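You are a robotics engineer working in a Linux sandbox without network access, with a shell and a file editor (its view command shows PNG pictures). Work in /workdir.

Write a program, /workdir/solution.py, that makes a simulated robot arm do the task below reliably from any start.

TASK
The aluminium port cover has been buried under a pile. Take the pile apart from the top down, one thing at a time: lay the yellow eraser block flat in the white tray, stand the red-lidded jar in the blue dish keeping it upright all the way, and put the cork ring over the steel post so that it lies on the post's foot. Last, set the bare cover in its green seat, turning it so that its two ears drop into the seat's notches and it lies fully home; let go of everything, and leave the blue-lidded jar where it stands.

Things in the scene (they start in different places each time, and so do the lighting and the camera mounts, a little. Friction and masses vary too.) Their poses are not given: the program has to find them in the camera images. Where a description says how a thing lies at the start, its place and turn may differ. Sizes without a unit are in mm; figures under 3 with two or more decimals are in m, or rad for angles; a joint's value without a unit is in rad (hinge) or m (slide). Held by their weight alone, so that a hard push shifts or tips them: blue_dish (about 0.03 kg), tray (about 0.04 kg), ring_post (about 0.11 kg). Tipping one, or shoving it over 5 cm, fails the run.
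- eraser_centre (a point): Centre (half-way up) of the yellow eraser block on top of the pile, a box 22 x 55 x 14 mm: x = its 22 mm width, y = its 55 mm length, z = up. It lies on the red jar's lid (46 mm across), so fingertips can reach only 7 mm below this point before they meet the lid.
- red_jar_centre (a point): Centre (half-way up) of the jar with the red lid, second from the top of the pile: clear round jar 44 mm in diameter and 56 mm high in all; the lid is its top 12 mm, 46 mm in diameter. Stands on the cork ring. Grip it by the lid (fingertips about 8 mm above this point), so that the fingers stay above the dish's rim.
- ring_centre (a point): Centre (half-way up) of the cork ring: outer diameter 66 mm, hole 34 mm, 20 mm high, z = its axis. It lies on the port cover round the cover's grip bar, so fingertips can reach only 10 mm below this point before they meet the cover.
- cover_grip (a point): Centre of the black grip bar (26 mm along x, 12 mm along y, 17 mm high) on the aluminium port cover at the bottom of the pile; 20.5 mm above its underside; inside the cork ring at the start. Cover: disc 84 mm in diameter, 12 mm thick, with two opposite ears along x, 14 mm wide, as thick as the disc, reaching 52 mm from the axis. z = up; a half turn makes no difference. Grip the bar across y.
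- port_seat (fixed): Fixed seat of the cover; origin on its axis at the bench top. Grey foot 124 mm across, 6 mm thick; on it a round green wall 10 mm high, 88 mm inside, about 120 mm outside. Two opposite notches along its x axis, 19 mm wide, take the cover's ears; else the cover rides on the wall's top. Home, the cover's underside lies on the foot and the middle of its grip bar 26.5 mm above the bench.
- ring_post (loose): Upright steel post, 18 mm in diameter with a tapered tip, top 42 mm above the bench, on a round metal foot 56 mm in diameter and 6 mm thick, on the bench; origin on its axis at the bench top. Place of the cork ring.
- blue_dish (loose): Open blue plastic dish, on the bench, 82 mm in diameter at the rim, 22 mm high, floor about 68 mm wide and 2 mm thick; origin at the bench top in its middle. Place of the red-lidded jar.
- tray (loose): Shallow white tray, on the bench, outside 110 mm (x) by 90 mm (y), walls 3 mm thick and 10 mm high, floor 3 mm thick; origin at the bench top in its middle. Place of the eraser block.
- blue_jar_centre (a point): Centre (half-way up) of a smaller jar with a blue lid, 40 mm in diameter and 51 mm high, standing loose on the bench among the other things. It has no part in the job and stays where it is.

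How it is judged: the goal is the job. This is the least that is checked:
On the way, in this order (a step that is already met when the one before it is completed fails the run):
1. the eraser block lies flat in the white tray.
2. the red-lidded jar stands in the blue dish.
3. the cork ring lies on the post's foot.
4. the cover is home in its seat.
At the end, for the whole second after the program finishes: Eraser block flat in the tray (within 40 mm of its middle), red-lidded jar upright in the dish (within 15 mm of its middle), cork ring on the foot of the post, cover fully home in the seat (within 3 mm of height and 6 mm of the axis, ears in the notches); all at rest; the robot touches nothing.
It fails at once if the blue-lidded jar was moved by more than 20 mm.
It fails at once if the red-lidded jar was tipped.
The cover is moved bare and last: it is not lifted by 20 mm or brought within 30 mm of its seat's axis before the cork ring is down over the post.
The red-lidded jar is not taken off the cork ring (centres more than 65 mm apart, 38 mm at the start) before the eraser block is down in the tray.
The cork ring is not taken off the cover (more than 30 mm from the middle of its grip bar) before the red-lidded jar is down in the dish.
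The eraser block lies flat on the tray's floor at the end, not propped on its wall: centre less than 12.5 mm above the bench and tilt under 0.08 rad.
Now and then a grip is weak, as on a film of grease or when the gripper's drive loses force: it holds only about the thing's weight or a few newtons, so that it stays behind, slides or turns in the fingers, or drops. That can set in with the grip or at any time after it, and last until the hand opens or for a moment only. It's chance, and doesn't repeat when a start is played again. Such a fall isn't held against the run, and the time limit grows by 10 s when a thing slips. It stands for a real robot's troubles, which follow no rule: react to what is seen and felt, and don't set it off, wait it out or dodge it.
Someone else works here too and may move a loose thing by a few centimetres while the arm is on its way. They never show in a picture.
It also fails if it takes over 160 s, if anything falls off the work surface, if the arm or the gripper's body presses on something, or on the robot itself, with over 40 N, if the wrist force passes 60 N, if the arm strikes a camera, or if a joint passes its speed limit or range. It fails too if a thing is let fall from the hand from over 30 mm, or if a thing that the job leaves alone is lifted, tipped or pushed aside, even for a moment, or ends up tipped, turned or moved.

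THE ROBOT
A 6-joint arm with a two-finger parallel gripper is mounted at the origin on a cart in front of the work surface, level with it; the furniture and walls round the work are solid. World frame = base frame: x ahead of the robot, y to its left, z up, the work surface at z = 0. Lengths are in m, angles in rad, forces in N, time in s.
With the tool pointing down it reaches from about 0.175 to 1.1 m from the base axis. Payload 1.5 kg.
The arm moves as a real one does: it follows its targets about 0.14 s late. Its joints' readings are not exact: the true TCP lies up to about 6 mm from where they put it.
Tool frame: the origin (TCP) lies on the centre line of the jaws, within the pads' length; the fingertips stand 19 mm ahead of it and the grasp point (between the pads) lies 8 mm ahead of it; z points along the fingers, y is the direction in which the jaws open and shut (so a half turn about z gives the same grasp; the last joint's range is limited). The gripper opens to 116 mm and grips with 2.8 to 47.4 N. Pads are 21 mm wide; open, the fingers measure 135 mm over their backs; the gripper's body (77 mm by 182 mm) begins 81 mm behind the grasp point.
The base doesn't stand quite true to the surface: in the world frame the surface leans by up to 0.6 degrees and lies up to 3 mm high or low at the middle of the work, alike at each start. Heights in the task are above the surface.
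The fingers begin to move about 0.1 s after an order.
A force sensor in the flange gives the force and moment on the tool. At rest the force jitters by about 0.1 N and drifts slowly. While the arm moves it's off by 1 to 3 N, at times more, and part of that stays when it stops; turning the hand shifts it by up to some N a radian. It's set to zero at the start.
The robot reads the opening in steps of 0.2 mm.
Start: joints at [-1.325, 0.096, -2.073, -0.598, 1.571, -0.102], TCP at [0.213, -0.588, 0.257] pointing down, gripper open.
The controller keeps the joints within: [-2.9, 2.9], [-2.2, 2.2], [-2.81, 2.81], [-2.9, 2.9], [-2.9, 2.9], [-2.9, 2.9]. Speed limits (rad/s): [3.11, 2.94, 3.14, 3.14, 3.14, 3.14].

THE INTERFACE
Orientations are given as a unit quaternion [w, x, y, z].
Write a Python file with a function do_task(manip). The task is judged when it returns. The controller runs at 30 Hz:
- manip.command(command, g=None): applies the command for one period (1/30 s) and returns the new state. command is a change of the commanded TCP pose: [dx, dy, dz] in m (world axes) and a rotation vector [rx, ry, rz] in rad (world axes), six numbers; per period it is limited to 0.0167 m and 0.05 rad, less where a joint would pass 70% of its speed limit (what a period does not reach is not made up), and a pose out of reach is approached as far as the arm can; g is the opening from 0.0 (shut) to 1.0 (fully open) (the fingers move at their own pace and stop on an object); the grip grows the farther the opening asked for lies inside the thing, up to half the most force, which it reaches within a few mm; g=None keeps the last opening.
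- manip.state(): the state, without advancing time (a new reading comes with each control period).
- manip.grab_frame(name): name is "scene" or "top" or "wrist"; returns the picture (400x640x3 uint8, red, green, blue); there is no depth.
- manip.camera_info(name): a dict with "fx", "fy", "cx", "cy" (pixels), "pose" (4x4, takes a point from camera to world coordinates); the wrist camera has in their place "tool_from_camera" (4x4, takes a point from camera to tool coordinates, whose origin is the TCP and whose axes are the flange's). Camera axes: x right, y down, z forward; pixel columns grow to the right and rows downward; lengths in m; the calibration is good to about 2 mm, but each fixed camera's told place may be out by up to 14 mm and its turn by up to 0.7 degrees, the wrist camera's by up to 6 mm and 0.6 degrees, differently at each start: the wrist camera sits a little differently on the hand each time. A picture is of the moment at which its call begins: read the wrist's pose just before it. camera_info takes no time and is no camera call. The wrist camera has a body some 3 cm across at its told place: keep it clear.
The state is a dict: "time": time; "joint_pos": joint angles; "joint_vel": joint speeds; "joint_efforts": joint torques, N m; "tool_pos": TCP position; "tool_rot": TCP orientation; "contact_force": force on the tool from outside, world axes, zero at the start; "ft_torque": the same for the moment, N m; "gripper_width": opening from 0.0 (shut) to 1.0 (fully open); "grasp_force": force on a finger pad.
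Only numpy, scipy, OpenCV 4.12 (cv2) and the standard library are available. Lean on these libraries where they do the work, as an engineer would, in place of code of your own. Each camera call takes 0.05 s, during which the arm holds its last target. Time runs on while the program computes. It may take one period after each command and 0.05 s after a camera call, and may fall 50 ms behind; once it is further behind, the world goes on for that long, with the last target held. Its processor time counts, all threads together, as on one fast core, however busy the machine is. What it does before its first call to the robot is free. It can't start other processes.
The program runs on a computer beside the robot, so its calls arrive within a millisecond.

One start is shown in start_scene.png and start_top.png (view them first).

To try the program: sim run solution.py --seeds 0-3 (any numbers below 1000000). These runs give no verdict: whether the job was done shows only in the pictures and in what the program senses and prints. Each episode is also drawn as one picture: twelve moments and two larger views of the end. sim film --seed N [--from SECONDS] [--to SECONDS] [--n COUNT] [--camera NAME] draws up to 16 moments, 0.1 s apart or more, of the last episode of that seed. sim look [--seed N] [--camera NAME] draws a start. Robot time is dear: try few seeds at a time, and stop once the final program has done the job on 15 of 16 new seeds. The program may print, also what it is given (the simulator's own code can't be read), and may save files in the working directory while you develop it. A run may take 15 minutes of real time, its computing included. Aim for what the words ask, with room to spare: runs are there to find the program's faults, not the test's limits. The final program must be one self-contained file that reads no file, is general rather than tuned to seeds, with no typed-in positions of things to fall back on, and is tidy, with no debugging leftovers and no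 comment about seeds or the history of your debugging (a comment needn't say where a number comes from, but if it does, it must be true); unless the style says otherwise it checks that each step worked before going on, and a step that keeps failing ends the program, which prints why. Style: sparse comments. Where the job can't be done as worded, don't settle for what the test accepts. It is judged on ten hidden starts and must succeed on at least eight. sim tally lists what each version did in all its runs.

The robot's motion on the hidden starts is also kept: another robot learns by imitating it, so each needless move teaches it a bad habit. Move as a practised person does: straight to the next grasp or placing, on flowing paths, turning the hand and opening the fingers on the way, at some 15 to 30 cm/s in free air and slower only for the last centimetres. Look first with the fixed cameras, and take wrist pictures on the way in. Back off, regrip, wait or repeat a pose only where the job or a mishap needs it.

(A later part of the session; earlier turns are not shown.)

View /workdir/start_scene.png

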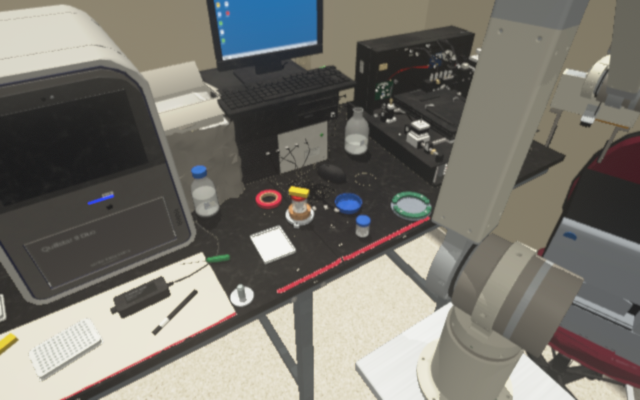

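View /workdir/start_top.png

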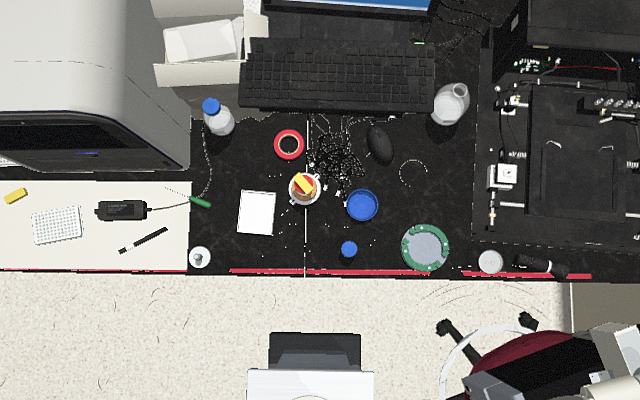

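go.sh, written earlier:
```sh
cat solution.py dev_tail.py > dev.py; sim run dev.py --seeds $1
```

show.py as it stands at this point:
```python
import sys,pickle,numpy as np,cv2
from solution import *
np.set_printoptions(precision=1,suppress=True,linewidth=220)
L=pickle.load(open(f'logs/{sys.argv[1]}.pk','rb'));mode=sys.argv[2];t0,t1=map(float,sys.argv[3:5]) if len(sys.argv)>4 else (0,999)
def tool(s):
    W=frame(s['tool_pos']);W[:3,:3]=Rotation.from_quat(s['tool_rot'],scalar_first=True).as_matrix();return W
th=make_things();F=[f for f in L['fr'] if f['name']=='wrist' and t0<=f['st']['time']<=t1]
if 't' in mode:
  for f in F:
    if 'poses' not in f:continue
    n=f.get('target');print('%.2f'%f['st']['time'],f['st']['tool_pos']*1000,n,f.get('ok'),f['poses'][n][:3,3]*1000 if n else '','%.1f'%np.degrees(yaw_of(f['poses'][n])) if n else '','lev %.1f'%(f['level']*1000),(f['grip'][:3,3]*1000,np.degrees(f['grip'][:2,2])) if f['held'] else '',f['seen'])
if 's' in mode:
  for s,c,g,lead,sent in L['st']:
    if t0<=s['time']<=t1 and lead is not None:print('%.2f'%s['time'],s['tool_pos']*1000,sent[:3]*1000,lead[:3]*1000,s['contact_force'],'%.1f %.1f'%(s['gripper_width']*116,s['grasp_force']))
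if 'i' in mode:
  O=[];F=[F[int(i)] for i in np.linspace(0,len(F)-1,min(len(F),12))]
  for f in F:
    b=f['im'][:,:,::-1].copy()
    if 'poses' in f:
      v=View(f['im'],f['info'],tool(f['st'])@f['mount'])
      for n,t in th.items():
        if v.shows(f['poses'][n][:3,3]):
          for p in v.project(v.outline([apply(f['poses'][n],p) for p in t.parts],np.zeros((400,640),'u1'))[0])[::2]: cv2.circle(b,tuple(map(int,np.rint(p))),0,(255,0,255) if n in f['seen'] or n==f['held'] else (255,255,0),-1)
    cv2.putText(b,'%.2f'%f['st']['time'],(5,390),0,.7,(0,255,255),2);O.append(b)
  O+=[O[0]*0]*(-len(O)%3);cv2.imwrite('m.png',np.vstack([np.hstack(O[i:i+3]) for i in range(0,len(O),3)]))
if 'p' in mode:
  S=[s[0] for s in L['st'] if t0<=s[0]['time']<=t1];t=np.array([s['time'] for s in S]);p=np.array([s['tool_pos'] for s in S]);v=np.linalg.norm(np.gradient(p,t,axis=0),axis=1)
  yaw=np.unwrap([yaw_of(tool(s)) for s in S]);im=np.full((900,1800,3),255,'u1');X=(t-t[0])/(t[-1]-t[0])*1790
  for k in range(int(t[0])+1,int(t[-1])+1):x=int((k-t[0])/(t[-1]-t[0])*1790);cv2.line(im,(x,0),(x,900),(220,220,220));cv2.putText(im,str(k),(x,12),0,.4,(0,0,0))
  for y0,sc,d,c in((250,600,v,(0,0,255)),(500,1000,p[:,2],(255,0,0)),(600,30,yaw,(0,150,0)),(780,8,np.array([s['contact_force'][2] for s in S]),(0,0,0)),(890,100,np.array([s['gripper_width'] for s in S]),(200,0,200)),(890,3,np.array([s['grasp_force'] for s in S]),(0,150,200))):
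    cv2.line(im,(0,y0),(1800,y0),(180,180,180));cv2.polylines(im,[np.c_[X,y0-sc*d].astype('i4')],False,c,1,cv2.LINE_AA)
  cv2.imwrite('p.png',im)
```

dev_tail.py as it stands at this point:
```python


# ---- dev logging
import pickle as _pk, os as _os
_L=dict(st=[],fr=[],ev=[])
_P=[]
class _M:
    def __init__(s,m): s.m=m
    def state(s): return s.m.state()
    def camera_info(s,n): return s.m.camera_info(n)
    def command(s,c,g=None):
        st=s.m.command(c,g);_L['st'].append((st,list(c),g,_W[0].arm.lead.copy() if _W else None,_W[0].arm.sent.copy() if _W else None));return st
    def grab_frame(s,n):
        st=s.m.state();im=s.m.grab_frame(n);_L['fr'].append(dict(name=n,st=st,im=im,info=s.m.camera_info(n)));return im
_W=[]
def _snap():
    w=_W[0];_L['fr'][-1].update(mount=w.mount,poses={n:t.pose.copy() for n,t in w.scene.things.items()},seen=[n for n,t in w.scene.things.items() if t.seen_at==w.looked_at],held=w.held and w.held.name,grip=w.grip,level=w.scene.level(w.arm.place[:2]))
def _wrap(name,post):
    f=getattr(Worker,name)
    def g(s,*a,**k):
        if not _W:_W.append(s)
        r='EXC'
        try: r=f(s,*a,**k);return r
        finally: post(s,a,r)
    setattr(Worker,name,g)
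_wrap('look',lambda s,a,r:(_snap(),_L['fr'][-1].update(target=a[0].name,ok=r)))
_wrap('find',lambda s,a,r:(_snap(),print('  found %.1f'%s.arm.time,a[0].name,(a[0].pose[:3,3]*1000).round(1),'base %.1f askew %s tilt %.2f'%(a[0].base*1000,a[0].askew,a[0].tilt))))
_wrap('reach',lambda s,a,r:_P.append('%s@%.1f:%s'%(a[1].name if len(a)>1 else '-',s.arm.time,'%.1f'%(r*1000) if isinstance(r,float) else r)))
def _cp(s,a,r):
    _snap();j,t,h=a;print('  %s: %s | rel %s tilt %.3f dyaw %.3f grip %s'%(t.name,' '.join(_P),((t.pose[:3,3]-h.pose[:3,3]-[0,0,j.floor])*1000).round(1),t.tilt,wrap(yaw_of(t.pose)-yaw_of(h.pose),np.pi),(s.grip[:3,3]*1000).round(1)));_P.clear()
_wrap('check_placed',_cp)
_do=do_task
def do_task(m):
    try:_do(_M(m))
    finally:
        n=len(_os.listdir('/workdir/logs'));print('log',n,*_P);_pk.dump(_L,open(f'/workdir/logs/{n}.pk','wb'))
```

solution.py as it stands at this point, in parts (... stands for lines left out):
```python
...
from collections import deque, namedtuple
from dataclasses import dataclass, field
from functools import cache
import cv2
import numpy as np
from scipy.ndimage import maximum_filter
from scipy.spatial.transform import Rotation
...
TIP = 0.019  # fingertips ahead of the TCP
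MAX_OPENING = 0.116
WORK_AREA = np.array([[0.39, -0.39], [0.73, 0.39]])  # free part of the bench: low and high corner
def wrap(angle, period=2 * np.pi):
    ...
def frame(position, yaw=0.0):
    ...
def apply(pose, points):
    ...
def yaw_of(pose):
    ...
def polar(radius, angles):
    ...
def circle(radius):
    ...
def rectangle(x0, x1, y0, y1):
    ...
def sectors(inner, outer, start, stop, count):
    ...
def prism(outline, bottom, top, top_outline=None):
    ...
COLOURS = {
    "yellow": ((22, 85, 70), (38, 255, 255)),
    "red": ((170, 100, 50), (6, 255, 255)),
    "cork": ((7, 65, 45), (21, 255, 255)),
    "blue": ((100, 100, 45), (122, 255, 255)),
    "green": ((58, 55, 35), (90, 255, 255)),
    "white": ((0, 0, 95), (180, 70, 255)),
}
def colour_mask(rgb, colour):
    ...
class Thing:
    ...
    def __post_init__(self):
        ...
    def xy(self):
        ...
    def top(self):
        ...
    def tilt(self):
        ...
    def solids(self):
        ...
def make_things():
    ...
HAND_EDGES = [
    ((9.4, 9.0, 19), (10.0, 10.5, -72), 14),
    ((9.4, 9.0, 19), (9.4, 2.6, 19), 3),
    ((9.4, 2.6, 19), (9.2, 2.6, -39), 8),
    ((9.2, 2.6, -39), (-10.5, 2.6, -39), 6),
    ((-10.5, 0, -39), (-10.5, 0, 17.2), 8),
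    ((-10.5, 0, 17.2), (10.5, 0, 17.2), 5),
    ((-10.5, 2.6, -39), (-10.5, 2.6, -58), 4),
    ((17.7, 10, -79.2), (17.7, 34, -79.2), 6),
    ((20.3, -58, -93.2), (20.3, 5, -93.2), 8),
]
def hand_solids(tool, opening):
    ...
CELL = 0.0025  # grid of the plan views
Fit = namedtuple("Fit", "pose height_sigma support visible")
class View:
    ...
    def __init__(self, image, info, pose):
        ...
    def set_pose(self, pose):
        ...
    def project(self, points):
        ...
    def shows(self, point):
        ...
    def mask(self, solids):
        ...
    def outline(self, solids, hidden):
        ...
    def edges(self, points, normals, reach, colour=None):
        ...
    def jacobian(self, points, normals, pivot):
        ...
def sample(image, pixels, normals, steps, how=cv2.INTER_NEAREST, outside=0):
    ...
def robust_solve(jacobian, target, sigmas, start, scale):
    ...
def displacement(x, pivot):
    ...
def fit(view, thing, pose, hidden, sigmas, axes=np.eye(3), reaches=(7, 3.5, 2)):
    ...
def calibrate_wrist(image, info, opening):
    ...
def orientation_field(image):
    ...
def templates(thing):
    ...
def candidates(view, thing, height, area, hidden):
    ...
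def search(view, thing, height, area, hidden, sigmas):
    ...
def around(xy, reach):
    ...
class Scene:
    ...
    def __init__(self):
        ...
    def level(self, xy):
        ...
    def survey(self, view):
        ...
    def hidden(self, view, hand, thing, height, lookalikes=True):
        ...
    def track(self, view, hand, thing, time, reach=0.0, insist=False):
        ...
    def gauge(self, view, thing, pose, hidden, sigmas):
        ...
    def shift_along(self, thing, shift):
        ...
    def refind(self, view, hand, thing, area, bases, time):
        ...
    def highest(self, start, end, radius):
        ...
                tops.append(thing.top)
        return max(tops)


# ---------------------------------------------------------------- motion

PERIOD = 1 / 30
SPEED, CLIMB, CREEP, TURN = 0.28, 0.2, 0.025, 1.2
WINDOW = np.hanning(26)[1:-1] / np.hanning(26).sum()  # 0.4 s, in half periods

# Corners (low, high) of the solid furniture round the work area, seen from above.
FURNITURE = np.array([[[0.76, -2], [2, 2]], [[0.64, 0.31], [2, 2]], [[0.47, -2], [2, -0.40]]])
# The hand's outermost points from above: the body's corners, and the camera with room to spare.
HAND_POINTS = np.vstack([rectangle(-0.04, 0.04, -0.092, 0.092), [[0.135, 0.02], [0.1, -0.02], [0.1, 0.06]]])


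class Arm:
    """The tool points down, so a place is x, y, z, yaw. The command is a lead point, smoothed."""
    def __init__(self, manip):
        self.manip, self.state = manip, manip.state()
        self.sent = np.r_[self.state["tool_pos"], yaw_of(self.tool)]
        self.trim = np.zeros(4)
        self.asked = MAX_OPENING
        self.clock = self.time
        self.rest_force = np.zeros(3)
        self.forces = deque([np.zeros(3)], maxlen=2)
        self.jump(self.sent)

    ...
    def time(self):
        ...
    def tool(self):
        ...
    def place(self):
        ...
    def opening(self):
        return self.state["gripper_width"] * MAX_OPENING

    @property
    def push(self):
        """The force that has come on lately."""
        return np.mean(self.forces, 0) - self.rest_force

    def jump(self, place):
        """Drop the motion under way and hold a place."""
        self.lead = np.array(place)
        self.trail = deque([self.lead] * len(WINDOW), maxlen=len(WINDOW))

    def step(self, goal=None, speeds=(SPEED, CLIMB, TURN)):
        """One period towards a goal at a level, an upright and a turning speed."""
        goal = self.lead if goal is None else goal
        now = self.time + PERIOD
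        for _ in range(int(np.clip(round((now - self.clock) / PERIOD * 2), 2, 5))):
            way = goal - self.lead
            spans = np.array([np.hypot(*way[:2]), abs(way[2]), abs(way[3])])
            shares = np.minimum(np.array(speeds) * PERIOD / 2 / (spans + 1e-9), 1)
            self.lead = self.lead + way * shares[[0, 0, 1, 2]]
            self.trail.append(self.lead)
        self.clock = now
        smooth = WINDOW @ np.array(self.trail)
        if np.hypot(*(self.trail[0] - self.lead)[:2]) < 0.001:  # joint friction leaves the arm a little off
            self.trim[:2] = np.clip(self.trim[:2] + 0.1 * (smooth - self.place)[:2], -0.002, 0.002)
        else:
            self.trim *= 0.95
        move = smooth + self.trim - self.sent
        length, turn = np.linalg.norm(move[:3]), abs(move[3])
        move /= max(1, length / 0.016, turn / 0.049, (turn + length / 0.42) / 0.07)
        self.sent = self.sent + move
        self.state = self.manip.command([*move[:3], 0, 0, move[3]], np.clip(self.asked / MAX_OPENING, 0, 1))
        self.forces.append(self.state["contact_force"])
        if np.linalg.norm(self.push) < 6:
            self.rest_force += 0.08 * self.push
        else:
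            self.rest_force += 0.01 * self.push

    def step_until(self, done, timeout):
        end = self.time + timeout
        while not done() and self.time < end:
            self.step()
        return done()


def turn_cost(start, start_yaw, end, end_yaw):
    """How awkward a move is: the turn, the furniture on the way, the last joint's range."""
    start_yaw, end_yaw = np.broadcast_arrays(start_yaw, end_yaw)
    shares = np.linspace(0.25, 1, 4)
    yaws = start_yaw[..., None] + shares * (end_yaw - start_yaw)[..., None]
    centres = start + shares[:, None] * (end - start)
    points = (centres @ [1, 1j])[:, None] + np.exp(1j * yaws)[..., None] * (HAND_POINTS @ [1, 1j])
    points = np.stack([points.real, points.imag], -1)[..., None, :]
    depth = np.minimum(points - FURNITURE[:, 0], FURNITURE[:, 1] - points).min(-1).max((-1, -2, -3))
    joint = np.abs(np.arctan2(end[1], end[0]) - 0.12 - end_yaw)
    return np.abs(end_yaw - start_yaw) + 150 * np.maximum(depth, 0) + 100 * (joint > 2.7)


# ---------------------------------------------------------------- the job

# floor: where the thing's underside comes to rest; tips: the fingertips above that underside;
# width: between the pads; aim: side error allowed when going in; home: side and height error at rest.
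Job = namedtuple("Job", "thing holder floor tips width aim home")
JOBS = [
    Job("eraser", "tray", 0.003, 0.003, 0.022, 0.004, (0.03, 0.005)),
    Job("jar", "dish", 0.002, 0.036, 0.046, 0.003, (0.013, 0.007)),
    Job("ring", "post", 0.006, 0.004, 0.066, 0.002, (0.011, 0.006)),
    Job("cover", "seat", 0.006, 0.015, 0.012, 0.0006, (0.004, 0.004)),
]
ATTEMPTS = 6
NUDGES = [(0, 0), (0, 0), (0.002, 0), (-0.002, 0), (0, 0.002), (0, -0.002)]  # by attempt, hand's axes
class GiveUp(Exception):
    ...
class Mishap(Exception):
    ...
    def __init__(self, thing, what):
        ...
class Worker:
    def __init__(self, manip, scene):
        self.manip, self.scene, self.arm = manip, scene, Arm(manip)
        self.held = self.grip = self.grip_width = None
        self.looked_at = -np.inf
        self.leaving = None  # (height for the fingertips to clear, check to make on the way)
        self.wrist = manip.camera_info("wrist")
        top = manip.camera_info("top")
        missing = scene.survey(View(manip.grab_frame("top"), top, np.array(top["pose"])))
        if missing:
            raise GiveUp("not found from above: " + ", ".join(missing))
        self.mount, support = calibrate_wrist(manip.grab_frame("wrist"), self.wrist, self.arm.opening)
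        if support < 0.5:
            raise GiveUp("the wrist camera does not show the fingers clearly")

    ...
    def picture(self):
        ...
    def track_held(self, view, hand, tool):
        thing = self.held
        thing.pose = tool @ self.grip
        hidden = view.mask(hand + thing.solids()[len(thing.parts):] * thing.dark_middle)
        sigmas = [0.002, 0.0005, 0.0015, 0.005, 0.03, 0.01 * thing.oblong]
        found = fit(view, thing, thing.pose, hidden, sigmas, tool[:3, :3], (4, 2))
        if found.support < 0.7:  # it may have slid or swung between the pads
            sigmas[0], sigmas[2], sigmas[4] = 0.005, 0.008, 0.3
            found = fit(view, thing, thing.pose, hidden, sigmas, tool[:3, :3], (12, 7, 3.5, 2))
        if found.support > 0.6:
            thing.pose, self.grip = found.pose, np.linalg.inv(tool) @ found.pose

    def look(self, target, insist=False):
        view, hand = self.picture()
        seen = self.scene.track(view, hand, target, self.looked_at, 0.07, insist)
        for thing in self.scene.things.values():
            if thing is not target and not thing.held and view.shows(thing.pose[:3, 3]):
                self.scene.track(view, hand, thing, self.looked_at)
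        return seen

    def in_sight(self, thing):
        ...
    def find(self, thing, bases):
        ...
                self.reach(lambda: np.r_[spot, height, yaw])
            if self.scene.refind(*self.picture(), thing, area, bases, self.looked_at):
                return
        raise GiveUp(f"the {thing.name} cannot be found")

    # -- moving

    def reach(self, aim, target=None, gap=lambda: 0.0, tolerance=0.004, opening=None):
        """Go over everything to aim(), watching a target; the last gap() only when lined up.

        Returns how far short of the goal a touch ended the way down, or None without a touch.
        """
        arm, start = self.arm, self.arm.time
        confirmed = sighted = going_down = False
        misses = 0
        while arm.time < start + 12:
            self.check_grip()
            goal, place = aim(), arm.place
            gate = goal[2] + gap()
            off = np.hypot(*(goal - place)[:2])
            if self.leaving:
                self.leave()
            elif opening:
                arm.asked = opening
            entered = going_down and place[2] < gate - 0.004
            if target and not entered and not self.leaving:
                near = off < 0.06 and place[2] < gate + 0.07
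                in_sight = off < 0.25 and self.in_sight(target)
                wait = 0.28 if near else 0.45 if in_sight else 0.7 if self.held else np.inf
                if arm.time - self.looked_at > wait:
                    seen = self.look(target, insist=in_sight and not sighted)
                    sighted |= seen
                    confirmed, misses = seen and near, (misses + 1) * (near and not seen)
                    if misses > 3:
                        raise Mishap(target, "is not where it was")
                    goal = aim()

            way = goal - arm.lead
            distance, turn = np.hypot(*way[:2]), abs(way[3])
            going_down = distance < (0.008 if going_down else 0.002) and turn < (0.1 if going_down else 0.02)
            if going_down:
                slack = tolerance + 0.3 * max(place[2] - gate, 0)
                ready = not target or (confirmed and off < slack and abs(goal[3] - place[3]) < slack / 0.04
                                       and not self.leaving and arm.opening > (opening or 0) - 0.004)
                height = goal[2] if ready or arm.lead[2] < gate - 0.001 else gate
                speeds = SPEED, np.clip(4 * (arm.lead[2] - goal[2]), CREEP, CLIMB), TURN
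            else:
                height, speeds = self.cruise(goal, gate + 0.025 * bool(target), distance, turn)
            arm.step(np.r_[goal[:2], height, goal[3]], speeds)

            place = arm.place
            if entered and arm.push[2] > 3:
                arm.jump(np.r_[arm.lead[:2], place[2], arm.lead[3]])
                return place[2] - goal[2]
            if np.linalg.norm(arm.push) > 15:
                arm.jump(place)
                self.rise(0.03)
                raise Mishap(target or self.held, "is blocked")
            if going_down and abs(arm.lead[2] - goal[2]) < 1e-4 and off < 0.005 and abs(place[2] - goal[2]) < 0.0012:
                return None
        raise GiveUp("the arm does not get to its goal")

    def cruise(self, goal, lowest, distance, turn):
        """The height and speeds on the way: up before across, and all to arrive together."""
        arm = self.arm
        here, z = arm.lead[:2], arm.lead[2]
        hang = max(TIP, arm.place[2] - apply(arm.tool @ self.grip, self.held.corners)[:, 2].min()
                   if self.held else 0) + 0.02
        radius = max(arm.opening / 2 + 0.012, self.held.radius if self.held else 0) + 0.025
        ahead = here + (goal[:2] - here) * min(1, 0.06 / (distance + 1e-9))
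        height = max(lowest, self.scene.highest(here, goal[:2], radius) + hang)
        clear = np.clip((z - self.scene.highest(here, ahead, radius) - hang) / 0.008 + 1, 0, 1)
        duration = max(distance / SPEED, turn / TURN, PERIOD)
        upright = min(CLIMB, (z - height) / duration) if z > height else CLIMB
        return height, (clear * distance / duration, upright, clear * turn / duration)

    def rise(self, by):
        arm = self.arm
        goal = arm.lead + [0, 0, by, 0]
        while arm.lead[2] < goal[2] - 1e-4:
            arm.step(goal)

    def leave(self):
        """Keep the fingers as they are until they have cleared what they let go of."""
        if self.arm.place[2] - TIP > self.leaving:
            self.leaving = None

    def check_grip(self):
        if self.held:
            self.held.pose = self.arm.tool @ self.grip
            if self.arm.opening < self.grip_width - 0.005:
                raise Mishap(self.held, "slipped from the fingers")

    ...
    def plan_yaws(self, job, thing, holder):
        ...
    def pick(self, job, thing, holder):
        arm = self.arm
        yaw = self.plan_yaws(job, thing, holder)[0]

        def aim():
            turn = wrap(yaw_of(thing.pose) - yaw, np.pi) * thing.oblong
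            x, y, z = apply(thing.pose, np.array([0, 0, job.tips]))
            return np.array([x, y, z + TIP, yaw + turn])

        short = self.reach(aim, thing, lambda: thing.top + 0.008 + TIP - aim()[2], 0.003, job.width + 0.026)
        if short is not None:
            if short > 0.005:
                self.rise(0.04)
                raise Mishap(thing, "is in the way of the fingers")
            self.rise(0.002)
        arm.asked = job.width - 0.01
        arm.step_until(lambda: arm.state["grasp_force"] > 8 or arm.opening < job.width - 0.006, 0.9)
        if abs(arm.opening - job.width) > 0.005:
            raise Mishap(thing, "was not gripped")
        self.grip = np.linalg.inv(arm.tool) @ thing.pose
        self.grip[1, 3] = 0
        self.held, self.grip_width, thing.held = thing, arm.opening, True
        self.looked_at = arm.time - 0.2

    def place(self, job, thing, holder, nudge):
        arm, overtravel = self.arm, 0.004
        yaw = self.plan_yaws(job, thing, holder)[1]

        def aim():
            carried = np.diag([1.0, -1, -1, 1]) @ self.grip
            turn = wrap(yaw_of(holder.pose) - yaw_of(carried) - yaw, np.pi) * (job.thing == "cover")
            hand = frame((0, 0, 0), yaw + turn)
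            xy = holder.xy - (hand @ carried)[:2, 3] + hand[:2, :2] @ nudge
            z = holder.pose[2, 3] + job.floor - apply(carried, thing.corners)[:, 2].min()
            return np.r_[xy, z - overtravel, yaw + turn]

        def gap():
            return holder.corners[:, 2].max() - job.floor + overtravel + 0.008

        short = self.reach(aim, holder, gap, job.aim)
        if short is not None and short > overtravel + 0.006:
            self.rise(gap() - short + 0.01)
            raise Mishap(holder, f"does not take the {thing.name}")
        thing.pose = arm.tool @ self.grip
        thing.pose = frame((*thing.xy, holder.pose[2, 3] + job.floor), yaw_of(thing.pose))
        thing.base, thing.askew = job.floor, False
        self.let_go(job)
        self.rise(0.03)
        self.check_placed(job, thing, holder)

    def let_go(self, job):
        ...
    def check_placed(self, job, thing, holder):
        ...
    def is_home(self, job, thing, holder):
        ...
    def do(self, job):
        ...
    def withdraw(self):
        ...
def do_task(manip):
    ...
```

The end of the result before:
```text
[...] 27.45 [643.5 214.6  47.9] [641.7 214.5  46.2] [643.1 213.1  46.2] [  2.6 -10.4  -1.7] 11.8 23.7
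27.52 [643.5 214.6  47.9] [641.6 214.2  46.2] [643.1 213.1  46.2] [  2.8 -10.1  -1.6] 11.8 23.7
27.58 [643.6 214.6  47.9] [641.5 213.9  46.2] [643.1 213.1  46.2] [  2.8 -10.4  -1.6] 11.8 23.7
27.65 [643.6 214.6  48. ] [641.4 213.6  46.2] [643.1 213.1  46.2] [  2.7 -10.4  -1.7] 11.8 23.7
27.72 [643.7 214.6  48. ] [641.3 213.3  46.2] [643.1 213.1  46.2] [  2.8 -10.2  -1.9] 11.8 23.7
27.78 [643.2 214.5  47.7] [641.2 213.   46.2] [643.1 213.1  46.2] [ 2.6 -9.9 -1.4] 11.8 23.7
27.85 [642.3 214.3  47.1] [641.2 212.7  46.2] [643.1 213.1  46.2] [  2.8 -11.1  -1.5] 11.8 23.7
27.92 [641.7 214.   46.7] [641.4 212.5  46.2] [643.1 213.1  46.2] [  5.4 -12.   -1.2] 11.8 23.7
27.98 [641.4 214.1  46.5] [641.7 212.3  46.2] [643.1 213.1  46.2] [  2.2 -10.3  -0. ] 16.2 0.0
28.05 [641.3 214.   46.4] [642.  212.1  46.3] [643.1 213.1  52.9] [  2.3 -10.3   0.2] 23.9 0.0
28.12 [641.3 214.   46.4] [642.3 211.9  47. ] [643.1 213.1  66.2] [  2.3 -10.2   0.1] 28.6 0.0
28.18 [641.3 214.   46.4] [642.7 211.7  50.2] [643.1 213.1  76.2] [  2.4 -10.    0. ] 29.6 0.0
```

```bash
cd /workdir; cat > kin.py <<'E'
import pickle,numpy as np,cv2,sys
from scipy.optimize import least_squares
from solution import *
np.set_printoptions(precision=4,suppress=True,linewidth=220)
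L=pickle.load(open(f'logs/{sys.argv[1]}.pk','rb'));S=[s for s in L['st'] if s[4] is not None]
q=np.array([s[0]['joint_pos'] for s in S]);p=np.array([s[0]['tool_pos'] for s in S]);t=np.array([s[0]['time'] for s in S]);sent=np.array([s[4] for s in S]);tau=np.array([s[0]['joint_efforts'] for s in S])
def fk(q,x):
    a=q[:,1];b=a-q[:,2];c=b+q[:,3]
    r=x[0]+x[1]*np.sin(a)+x[2]*np.sin(b)+x[3]*np.cos(b)+x[4]*np.sin(c-np.pi/2+0)*0+x[4]*np.sin(c)+x[5]*np.cos(c)
    z=x[6]+x[1]*np.cos(a)+x[2]*np.cos(b)-x[3]*np.sin(b)+x[4]*np.cos(c)-x[5]*np.sin(c)
    return np.c_[r*np.cos(q[:,0])-x[7]*np.sin(q[:,0]),r*np.sin(q[:,0])+x[7]*np.cos(q[:,0]),z],c
s=least_squares(lambda x:np.r_[(fk(q,x)[0]-p).ravel(),x[0]*.1],[0,.55,.5,0,.1,-.25,.2,.06]);x=s.x;print(x,np.abs(s.fun).max(),fk(q,x)[1].mean(),q[:,4].std())
Q=[]
for k in range(len(q)):
    f=lambda u:np.r_[fk(u[None],x)[0][0]-sent[k,:3],fk(u[None],x)[1]-np.pi/2]
    Q.append(least_squares(f,q[k,:4]).x)
Q=np.array(Q);pickle.dump((t,q,Q,tau,x),open('d/kin.pk','wb'))
t0,t1=map(float,sys.argv[2:4]);m=(t>t0)&(t<t1);X=(t[m]-t0)/(t1-t0)*1800;im=np.full((1600,1800,3),255,'u1')
for k in np.arange(int(t0),t1,.5):xx=int((k-t0)/(t1-t0)*1800);cv2.line(im,(xx,0),(xx,1600),(225,225,225));cv2.putText(im,str(k),(xx,12),0,.4,(0,0,0))
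for j in range(4):
    Qd=np.interp(t-.115,t,Q[:,j]);y0=200+400*j
    for yy in(-100,0,100):cv2.line(im,(0,y0+yy),(1800,y0+yy),(180,180,180))
    for d,c in((np.clip((Qd-q[:,j])*20000,-190,190),(0,0,255)),(np.clip(np.gradient(Qd,t)*600,-190,190),(255,0,0)),(np.clip(np.gradient(q[:,j],t)*600,-190,190),(0,150,0)),((tau[:,j]-np.median(tau[m,j]))*8,(0,0,0))):
        cv2.polylines(im,[np.c_[X,y0-d[m]].astype('i4')],False,c,1,cv2.LINE_AA)
cv2.imwrite('p.png',im)
E
python3 kin.py 0 19 28.5
```

View /workdir/p.png

```text
[ 0.      0.4728  0.4937 -0.      0.1685  0.2223  0.287   0.0639] 0.00010352956377535083 1.5702243849227586 4.637927552106073e-05
```

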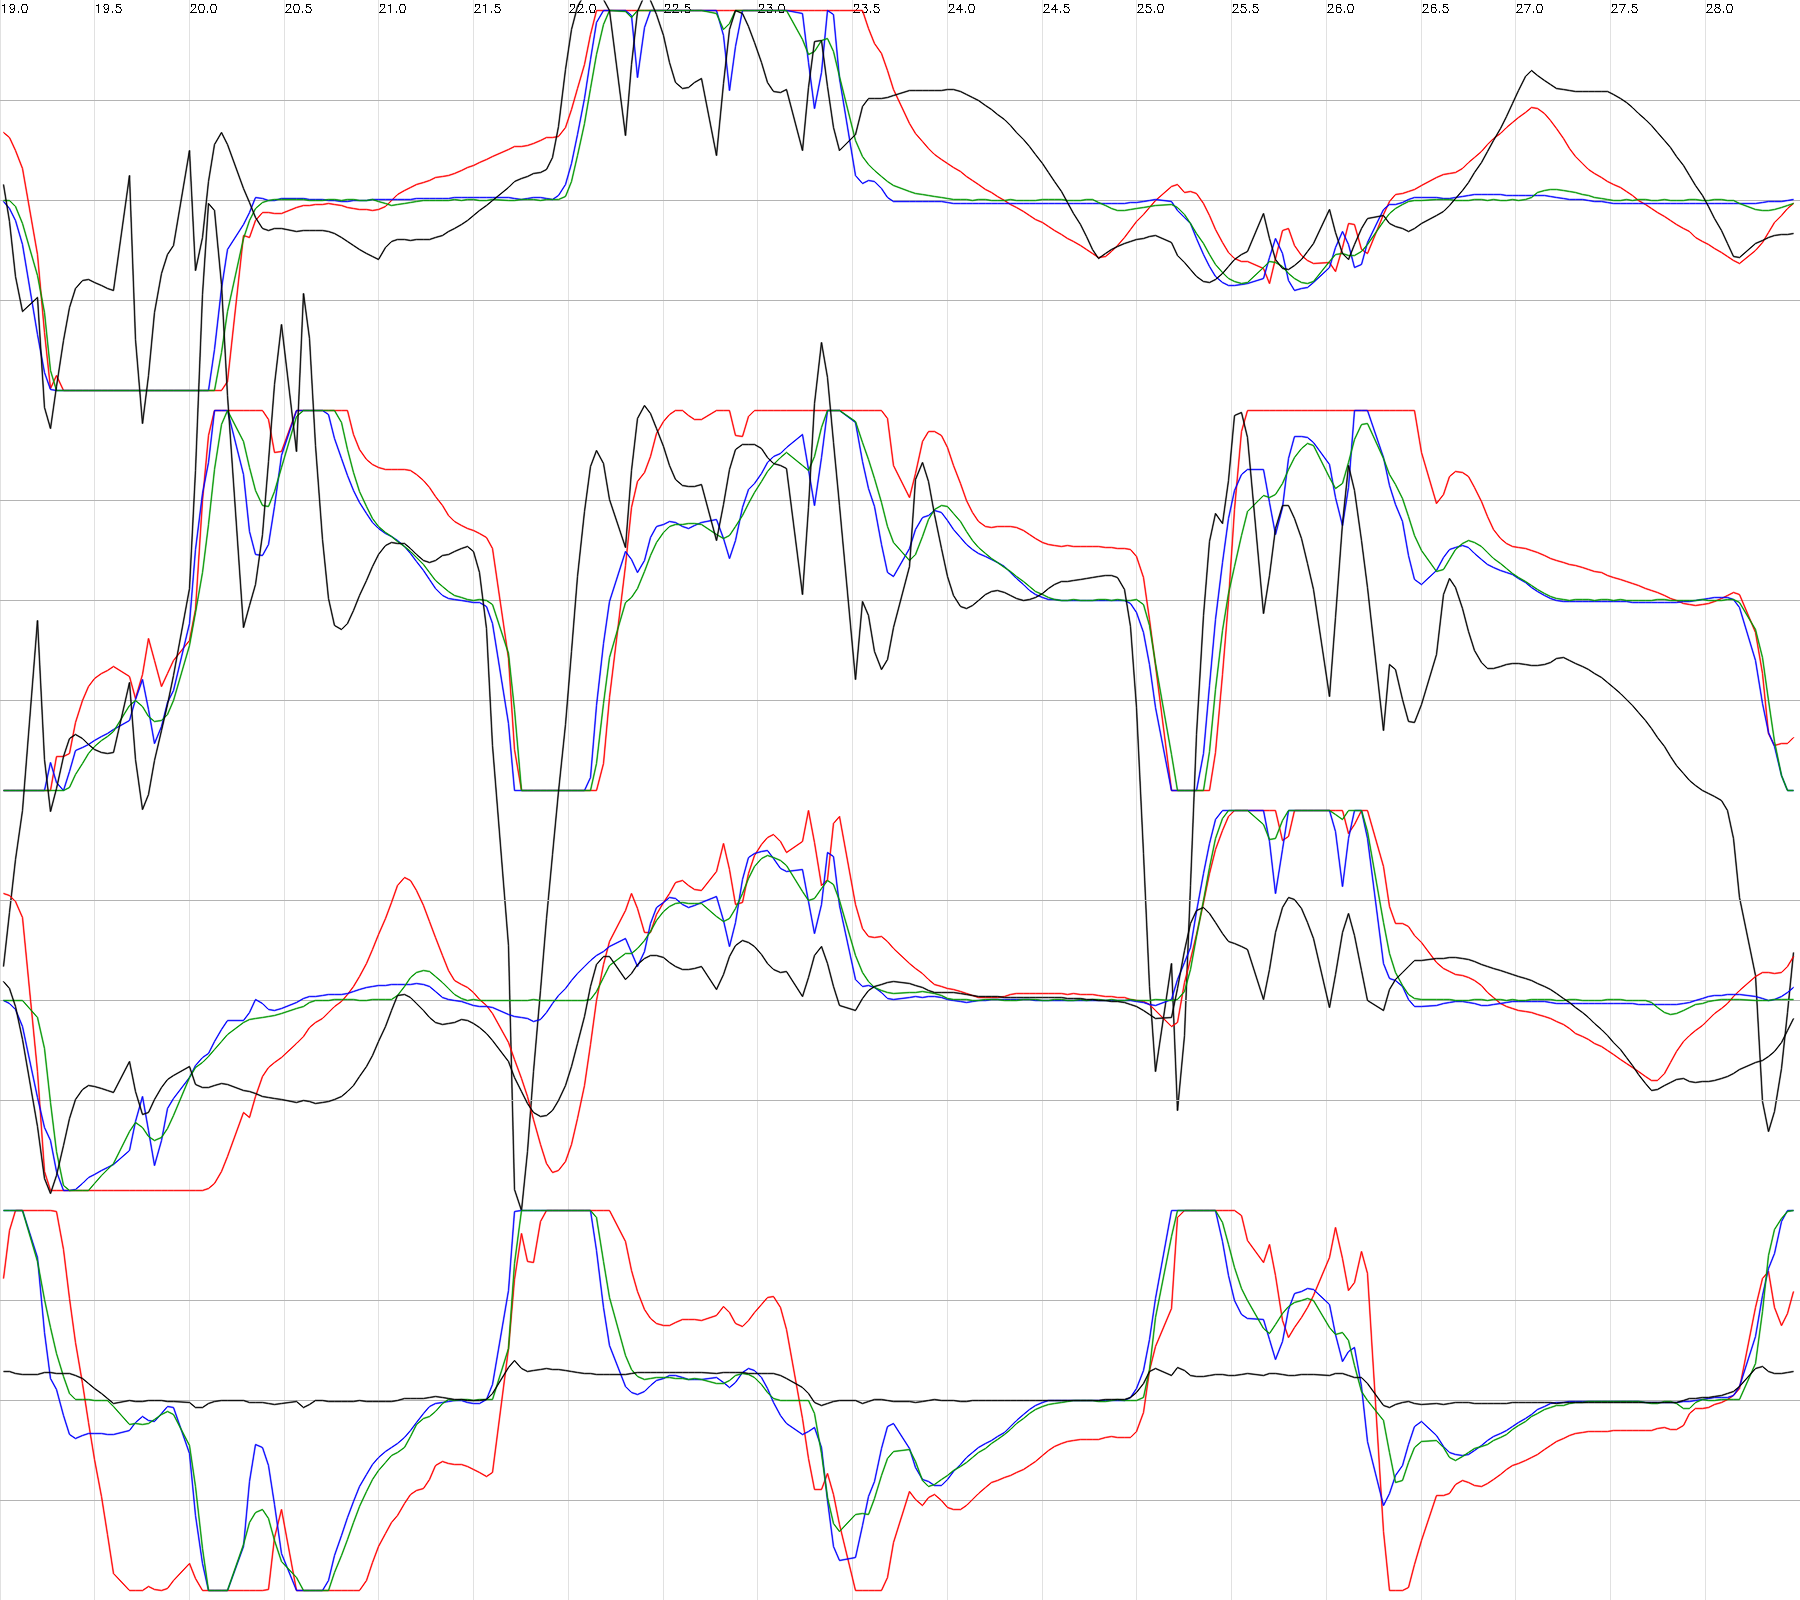

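```bash
cd /workdir; python3 - <<'E'
s=open('solution.py').read()
def rep(a,b):
    global s
    assert s.count(a)==1,(s.count(a),a);s=s.replace(a,b)
def between(a,b,new):
    global s
    i=s.index(a);j=s.index(b,i);s=s[:i]+new+s[j:]
rep("0.28, 0.2, 0.025, 1.2","0.28, 0.2, 0.02, 1.2")
rep("        self.trim = np.zeros(4)\n","")
between("    def jump(self, place):","    def step_until",'''    def jump(self, place):
        """Drop the motion under way and hold a place."""
        self.lead = np.array(place)
        self.trail = deque([self.lead] * (len(WINDOW) + LAG), maxlen=len(WINDOW) + LAG)

    def step(self, goal=None, speeds=(SPEED, CLIMB, TURN), early=0.0):
        """One period towards a goal at a level, an upright and a turning speed.

        early runs the command ahead by that time, to bridge the pause that a picture makes.
        """
        goal = self.lead if goal is None else goal
        now = self.time + PERIOD + early
        for _ in range(int(np.clip(round((now - self.clock) / PERIOD * 2), 2, 5))):
            way = goal - self.lead
            spans = np.array([np.hypot(*way[:2]), abs(way[2]), abs(way[3])])
            shares = np.minimum(np.array(speeds) * PERIOD / 2 / (spans + 1e-9), 1)
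            self.lead = self.lead + way * shares[[0, 0, 1, 2]]
            self.trail.append(self.lead)
        self.clock = now
        trail = np.array(self.trail)
        behind = (WINDOW @ trail[:-LAG] - self.place)[:3]
        axes = frame((0, 0, 0), np.arctan2(self.sent[1], self.sent[0]))[:3, :3]
        self.trim += 0.5 * (axes @ np.clip(3 * behind @ axes, -STICTION, STICTION) - self.trim)
        move = WINDOW @ trail[LAG:] + np.r_[self.trim, 0] - self.sent
        length, turn = np.linalg.norm(move[:3]), abs(move[3])
        move /= max(1, length / 0.016, turn / 0.049, (turn + length / 0.42) / 0.07)
        self.sent = self.sent + move
        self.state = self.manip.command([*move[:3], 0, 0, move[3]], np.clip(self.asked / MAX_OPENING, 0, 1))
        self.forces.append(self.state["contact_force"])
        self.rest_force += (0.06 if np.linalg.norm(self.push) < 6 else 0.01) * self.push

''')
rep("        self.asked = MAX_OPENING\n","        self.trim = np.zeros(3)\n        self.asked = MAX_OPENING\n")
rep("# 0.4 s, in half periods\n","""# 0.4 s, in half periods
LAG = 10  # half periods from a command to the reading that shows it
STICTION = np.array([0.003, 0.0018, 0.001])  # extra command that frees the joints: outward, across, up
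""")
between("        sigmas = [0.002, 0.0005, 0.0015","        if found.support > 0.6:",'''        axes = tool[:3, :3]
        found = fit(view, thing, thing.pose, hidden, [0.002, 0.0005, 0.001, 0, 0, 0.01 * thing.oblong], axes, (4, 2))
        if found.support < 0.8:  # it may have slid or swung between the pads
            loose = fit(view, thing, thing.pose, hidden, [0.005, 0.0005, 0.008, 0, 0.3, 0], axes, (12, 7, 3.5, 2))
            if loose.support > found.support + 0.1:
                found = loose
''')
rep('''    def look(self, target, insist=False):
        view, hand = self.picture()
        seen = self.scene.track(view, hand, target, self.looked_at, 0.07, insist)
''','''    def look(self, target, insist):
        view, hand = self.picture()
        seen = self.in_sight(target) and self.scene.track(view, hand, target, self.looked_at, 0.07, insist)
''')
between("    def reach(self, aim","    def cruise(",'''    def reach(self, aim, target=None, gap=lambda: 0.0, opening=None, tolerance=np.inf, overtravel=0.0):
        """Go over everything to aim(), watching a target; the last gap() only once it is seen from close by.

        Returns the height over the goal at which a touch ended the way down, or None without a touch.
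        """
        arm, start = self.arm, self.arm.time
        confirmed = sighted = was_near = going_down = False
        misses = 0
        while arm.time < start + 12:
            self.check_grip()
            goal, place = aim(), arm.place
            gate, off = goal[2] + gap(), np.hypot(*(goal - place)[:2])
            if self.leaving and place[2] - TIP > self.leaving:
                self.leaving = None
            if opening and not self.leaving:
                arm.asked = opening
            way = goal - arm.lead
            distance, turn = np.hypot(*way[:2]), abs(way[3])
            if going_down and (distance > 0.008 or turn > 0.1):
                arm.jump(arm.sent)
            going_down = distance < (0.008 if going_down else 0.002) and turn < (0.1 if going_down else 0.02)
            entered = going_down and place[2] < gate - 0.003
            if going_down:
                lined_up = off < tolerance + 0.1 * max(place[2] - gate, 0)
                ready = not target or (confirmed and lined_up and arm.opening > (opening or 0) - 0.006)
                height = goal[2] - overtravel if ready or arm.lead[2] < gate - 0.002 else gate
                speeds = SPEED, np.clip(3.5 * (arm.lead[2] - goal[2]), CREEP, CLIMB), TURN
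                if arm.lead[2] < height:
                    speeds = SPEED, CLIMB, TURN
            else:
                height, speeds = self.cruise(goal, gate + 0.025 * bool(target), distance, turn)

            near = off < 0.08 and place[2] < gate + 0.07
            due = False
            if target and not entered and not self.leaving:
                if near:
                    wait = 0.3 if was_near else 0.15
                else:
                    wait = 0.55 if off < 0.25 and self.in_sight(target) else 0.8 if self.held else np.inf
                due = arm.time - self.looked_at > wait
            arm.step(np.r_[goal[:2], height, goal[3]], speeds, early=PERIOD * due)

            place = arm.place
            if entered and arm.push[2] > 2.5:
                arm.jump(np.r_[arm.lead[:2], place[2] + 0.0005, arm.lead[3]])
                return place[2] - goal[2]
            if np.linalg.norm(arm.push) > 15:
                arm.jump(place)
                self.rise(0.03)
                raise Mishap(target or self.held, "is blocked")
            if going_down and off < 0.005 and abs(place[2] - goal[2] + overtravel) < 0.0015:
                return None
            if due:
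                seen = self.look(target, insist=not sighted)
                sighted, was_near, confirmed = sighted or seen, near, seen and near
                misses = (misses + 1) * (near and not seen)
                if misses > 3:
                    raise Mishap(target, "is not where it was")
                if not seen and going_down and arm.lead[2] < gate:
                    arm.jump(np.r_[arm.lead[:2], max(gate, arm.sent[2]), arm.lead[3]])
        raise GiveUp("the arm does not get to its goal")

''')
between("    def leave(self):","    def check_grip","")
rep("# (height for the fingertips to clear, check to make on the way)","# the fingers stay as they are until their tips are above this height")
rep("aim()[2], 0.003, job.width + 0.026)","aim()[2], job.width + 0.024)")
rep("arm, overtravel = self.arm, 0.004","arm = self.arm")
rep("np.r_[xy, z - overtravel, yaw + turn]","np.r_[xy, z, yaw + turn]")
between("        def gap():","        thing.pose = arm.tool @ self.grip\n        thing.pose = frame",'''        gap = holder.corners[:, 2].max() - job.floor + 0.008
        short = self.reach(aim, holder, lambda: gap, tolerance=job.aim, overtravel=0.008)
        if short is not None and short > 0.005:
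            self.rise(gap - short + 0.01)
            raise Mishap(holder, f"does not take the {thing.name}")
''')
rep("0.022, 0.004, (","0.022, np.inf, (");rep("0.046, 0.003, (","0.046, np.inf, (");rep("0.066, 0.002, (","0.066, np.inf, (");rep("0.012, 0.0006, (","0.012, 0.0007, (")
open('solution.py','w').write(s)
d=open('dev_tail.py').read()
d=d.replace("    try:_do(_M(m))\n","""    try:
        _do(_M(m))
        if _os.path.exists('/workdir/PROBE'):
            w=_W[0];a=w.arm;c=w.scene.things['cover'];a.asked=0;w.leaving=None
            a.step_until(lambda:a.opening<.001,1)
            g=np.r_[c.xy,c.top+TIP,a.lead[3]];r=w.reach(lambda:g,None,lambda:.015,overtravel=.008)
            print('true level at seat %.1f'%((g[2]+r-TIP-.035)*1000),'seat z %.1f'%(w.scene.things['seat'].pose[2,3]*1000),{t.name:round(v[1]*1000,1) for t,v in w.scene.levels.items()});w.withdraw()
""")
open('dev_tail.py','w').write(d)
E
touch PROBE; sh go.sh 1-3
```

```text
seed 1: stopped at 10.71 s: the force at the wrist passed 60 N (10.71 s, 0.77 s of it while the program computed)
  peaks (forces smoothed over 0.04 s; joint_speed as a share of its limit): {'wrist_N': 61.35, 'joint_speed': 0.26}
  printed:
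    Traceback (most recent call last):
      File "/workdir/dev.py", line 926, in g
        try: r=f(s,*a,**k);return r
               ~^^^^^^^^^^
      File "/workdir/dev.py", line 733, in reach
        self.rise(0.03)
        ~~~~~~~~~^^^^^^
      File "/workdir/dev.py", line 765, in rise
        arm.step(goal)
        ~~~~~~~~^^^^^^
      File "/workdir/dev.py", line 564, in step
        self.state = self.manip.command([*move[:3], 0, 0, move[3]], np.clip(self.asked / MAX_OPENING, 0, 1))
                     ~~~~~~~~~~~~~~~~~~^^^^^^^^^^^^^^^^^^^^^^^^^^^^^^^^^^^^^^^^^^^^^^^^^^^^^^^^^^^^^^^^^^^^^
      File "/workdir/dev.py", line 915, in command
        st=s.m.command(c,g);_L['st'].append((st,list(c),g,_W[0].arm.lead.copy() if _W else None,_W[0].arm.sent.copy() if _W else None));return st
    Over: ended
    
    During handling of the above exception, another exception occurred:
    
    Traceback (most recent call last):
      File "/workdir/dev.py", line 942, in do_task
        g=np.r_[c.xy,c.top+TIP,a.lead[3]];r=w.reach(lambda:g,None,lambda:.015,overtravel=.008)
                                            ~~~~~~~^^^^^^^^^^^^^^^^^^^^^^^^^^^^^^^^^^^^^^^^^^^
      File "/workdir/dev.py", line 927, in g
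        finally: post(s,a,r)
                 ~~~~^^^^^^^
      File "/workdir/dev.py", line 931, in <lambda>
        _wrap('reach',lambda s,a,r:_P.append('%s@%.1f:%s'%(a[1].name if len(a)>1 else '-',s.arm.time,'%.1f'%(r*1000) if isinstance(r,float) else r)))
                                                           ^^^^^^^^^
    AttributeError: 'NoneType' object has no attribute 'name'
    3.8 s: the eraser was not gripped
      found 3.9 eraser [ 604.7 -147.1   77. ] base 74.0 askew True tilt 0.20
    5.2 s: the eraser is in the way of the fingers
      found 5.3 eraser [ 607.4 -148.5   77.9] base 74.9 askew True tilt 0.18
    6.2 s: the eraser is in the way of the fingers
      found 6.4 eraser [ 609.3 -149.8   77.8] base 74.9 askew True tilt 0.16
    7.3 s: the eraser is in the way of the fingers
      found 7.4 eraser [ 611.3 -150.8   78.6] base 75.8 askew True tilt 0.15
    8.4 s: the eraser is in the way of the fingers
      found 8.5 eraser [ 613.4 -152.6   78.7] base 75.9 askew True tilt 0.15
    9.5 s: the eraser is in the way of the fingers
      found 9.7 eraser [ 614.  -154.2   77.2] base 74.6 askew True tilt 0.18
    stopped: the eraser does not get into the tray in 6 tries
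    log 1 eraser@3.6:None eraser@5.0:10.8 eraser@6.0:10.8 eraser@7.1:10.7 eraser@8.2:9.2 eraser@9.3:10.1
seed 2: stopped at 26.17 s: the program stopped with an error, or used up its computing time (26.17 s, 0.5 s of it while the program computed)
  peaks (forces smoothed over 0.04 s; joint_speed as a share of its limit): {'wrist_N': 41.61, 'joint_speed': 0.34}; upsets: ['tray was moved 19 mm at 4.6 s']
  printed:
    Traceback (most recent call last):
      File "/workdir/dev.py", line 942, in do_task
        g=np.r_[c.xy,c.top+TIP,a.lead[3]];r=w.reach(lambda:g,None,lambda:.015,overtravel=.008)
                                            ~~~~~~~^^^^^^^^^^^^^^^^^^^^^^^^^^^^^^^^^^^^^^^^^^^
      File "/workdir/dev.py", line 927, in g
        finally: post(s,a,r)
                 ~~~~^^^^^^^
      File "/workdir/dev.py", line 931, in <lambda>
        _wrap('reach',lambda s,a,r:_P.append('%s@%.1f:%s'%(a[1].name if len(a)>1 else '-',s.arm.time,'%.1f'%(r*1000) if isinstance(r,float) else r)))
                                                           ^^^^^^^^^
    AttributeError: 'NoneType' object has no attribute 'name'
      eraser: eraser@3.8:None tray@6.2:-1.1 | rel [-1.3  0.1 -2.7] tilt 0.011 dyaw 1.306 grip [-0.9  0.1 23. ]
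      jar: jar@8.6:None dish@11.3:-4.4 | rel [ 2.8 -3.5 -3. ] tilt 0.027 dyaw 0.000 grip [-1.6  0.3 56.3]
      ring: ring@14.4:None post@17.6:3.3 | rel [ 0.4 -0.4  3. ] tilt 0.005 dyaw -0.001 grip [ 1.2  0.2 21.8]
      cover: cover@20.4:None seat@23.3:-0.1 | rel [ 1.2 -0.7  0.8] tilt 0.023 dyaw -0.002 grip [-2.4  0.  35.2]
    done
    log 3
seed 3: stopped at 25.01 s: the program stopped with an error, or used up its computing time (25.01 s, 0.51 s of it while the program computed)
  peaks (forces smoothed over 0.04 s; joint_speed as a share of its limit): {'wrist_N': 24.64, 'joint_speed': 0.58}; upsets: ['tray was moved 25 mm at 2.5 s']
  printed:
    Traceback (most recent call last):
      File "/workdir/dev.py", line 942, in do_task
        g=np.r_[c.xy,c.top+TIP,a.lead[3]];r=w.reach(lambda:g,None,lambda:.015,overtravel=.008)
                                            ~~~~~~~^^^^^^^^^^^^^^^^^^^^^^^^^^^^^^^^^^^^^^^^^^^
      File "/workdir/dev.py", line 927, in g
        finally: post(s,a,r)
                 ~~~~^^^^^^^
      File "/workdir/dev.py", line 931, in <lambda>
        _wrap('reach',lambda s,a,r:_P.append('%s@%.1f:%s'%(a[1].name if len(a)>1 else '-',s.arm.time,'%.1f'%(r*1000) if isinstance(r,float) else r)))
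                                                           ^^^^^^^^^
    AttributeError: 'NoneType' object has no attribute 'name'
      eraser: eraser@4.3:None tray@6.8:-2.6 | rel [-3.9  0.  -3.2] tilt 0.011 dyaw 0.502 grip [-1.   0.2 22.7]
      jar: jar@9.5:None dish@12.1:-3.6 | rel [ 2.7  1.9 -2.9] tilt 0.028 dyaw -0.000 grip [-0.9  0.4 55.8]
      ring: ring@14.0:None post@16.5:2.2 | rel [1.3 0.2 2.4] tilt 0.008 dyaw -0.003 grip [-3.5  0.3 26.4]
      cover: cover@19.3:None seat@22.2:2.9 | rel [1.1 0.8 0.5] tilt 0.032 dyaw -0.002 grip [-0.3  0.1 32.8]
    done
    log 2
seed 1 drawn, picture: /workdir/pics/film_7_1.png
seed 2 drawn, picture: /workdir/pics/film_7_2.png
seed 3 drawn, picture: /workdir/pics/film_7_3.png
3 run
```

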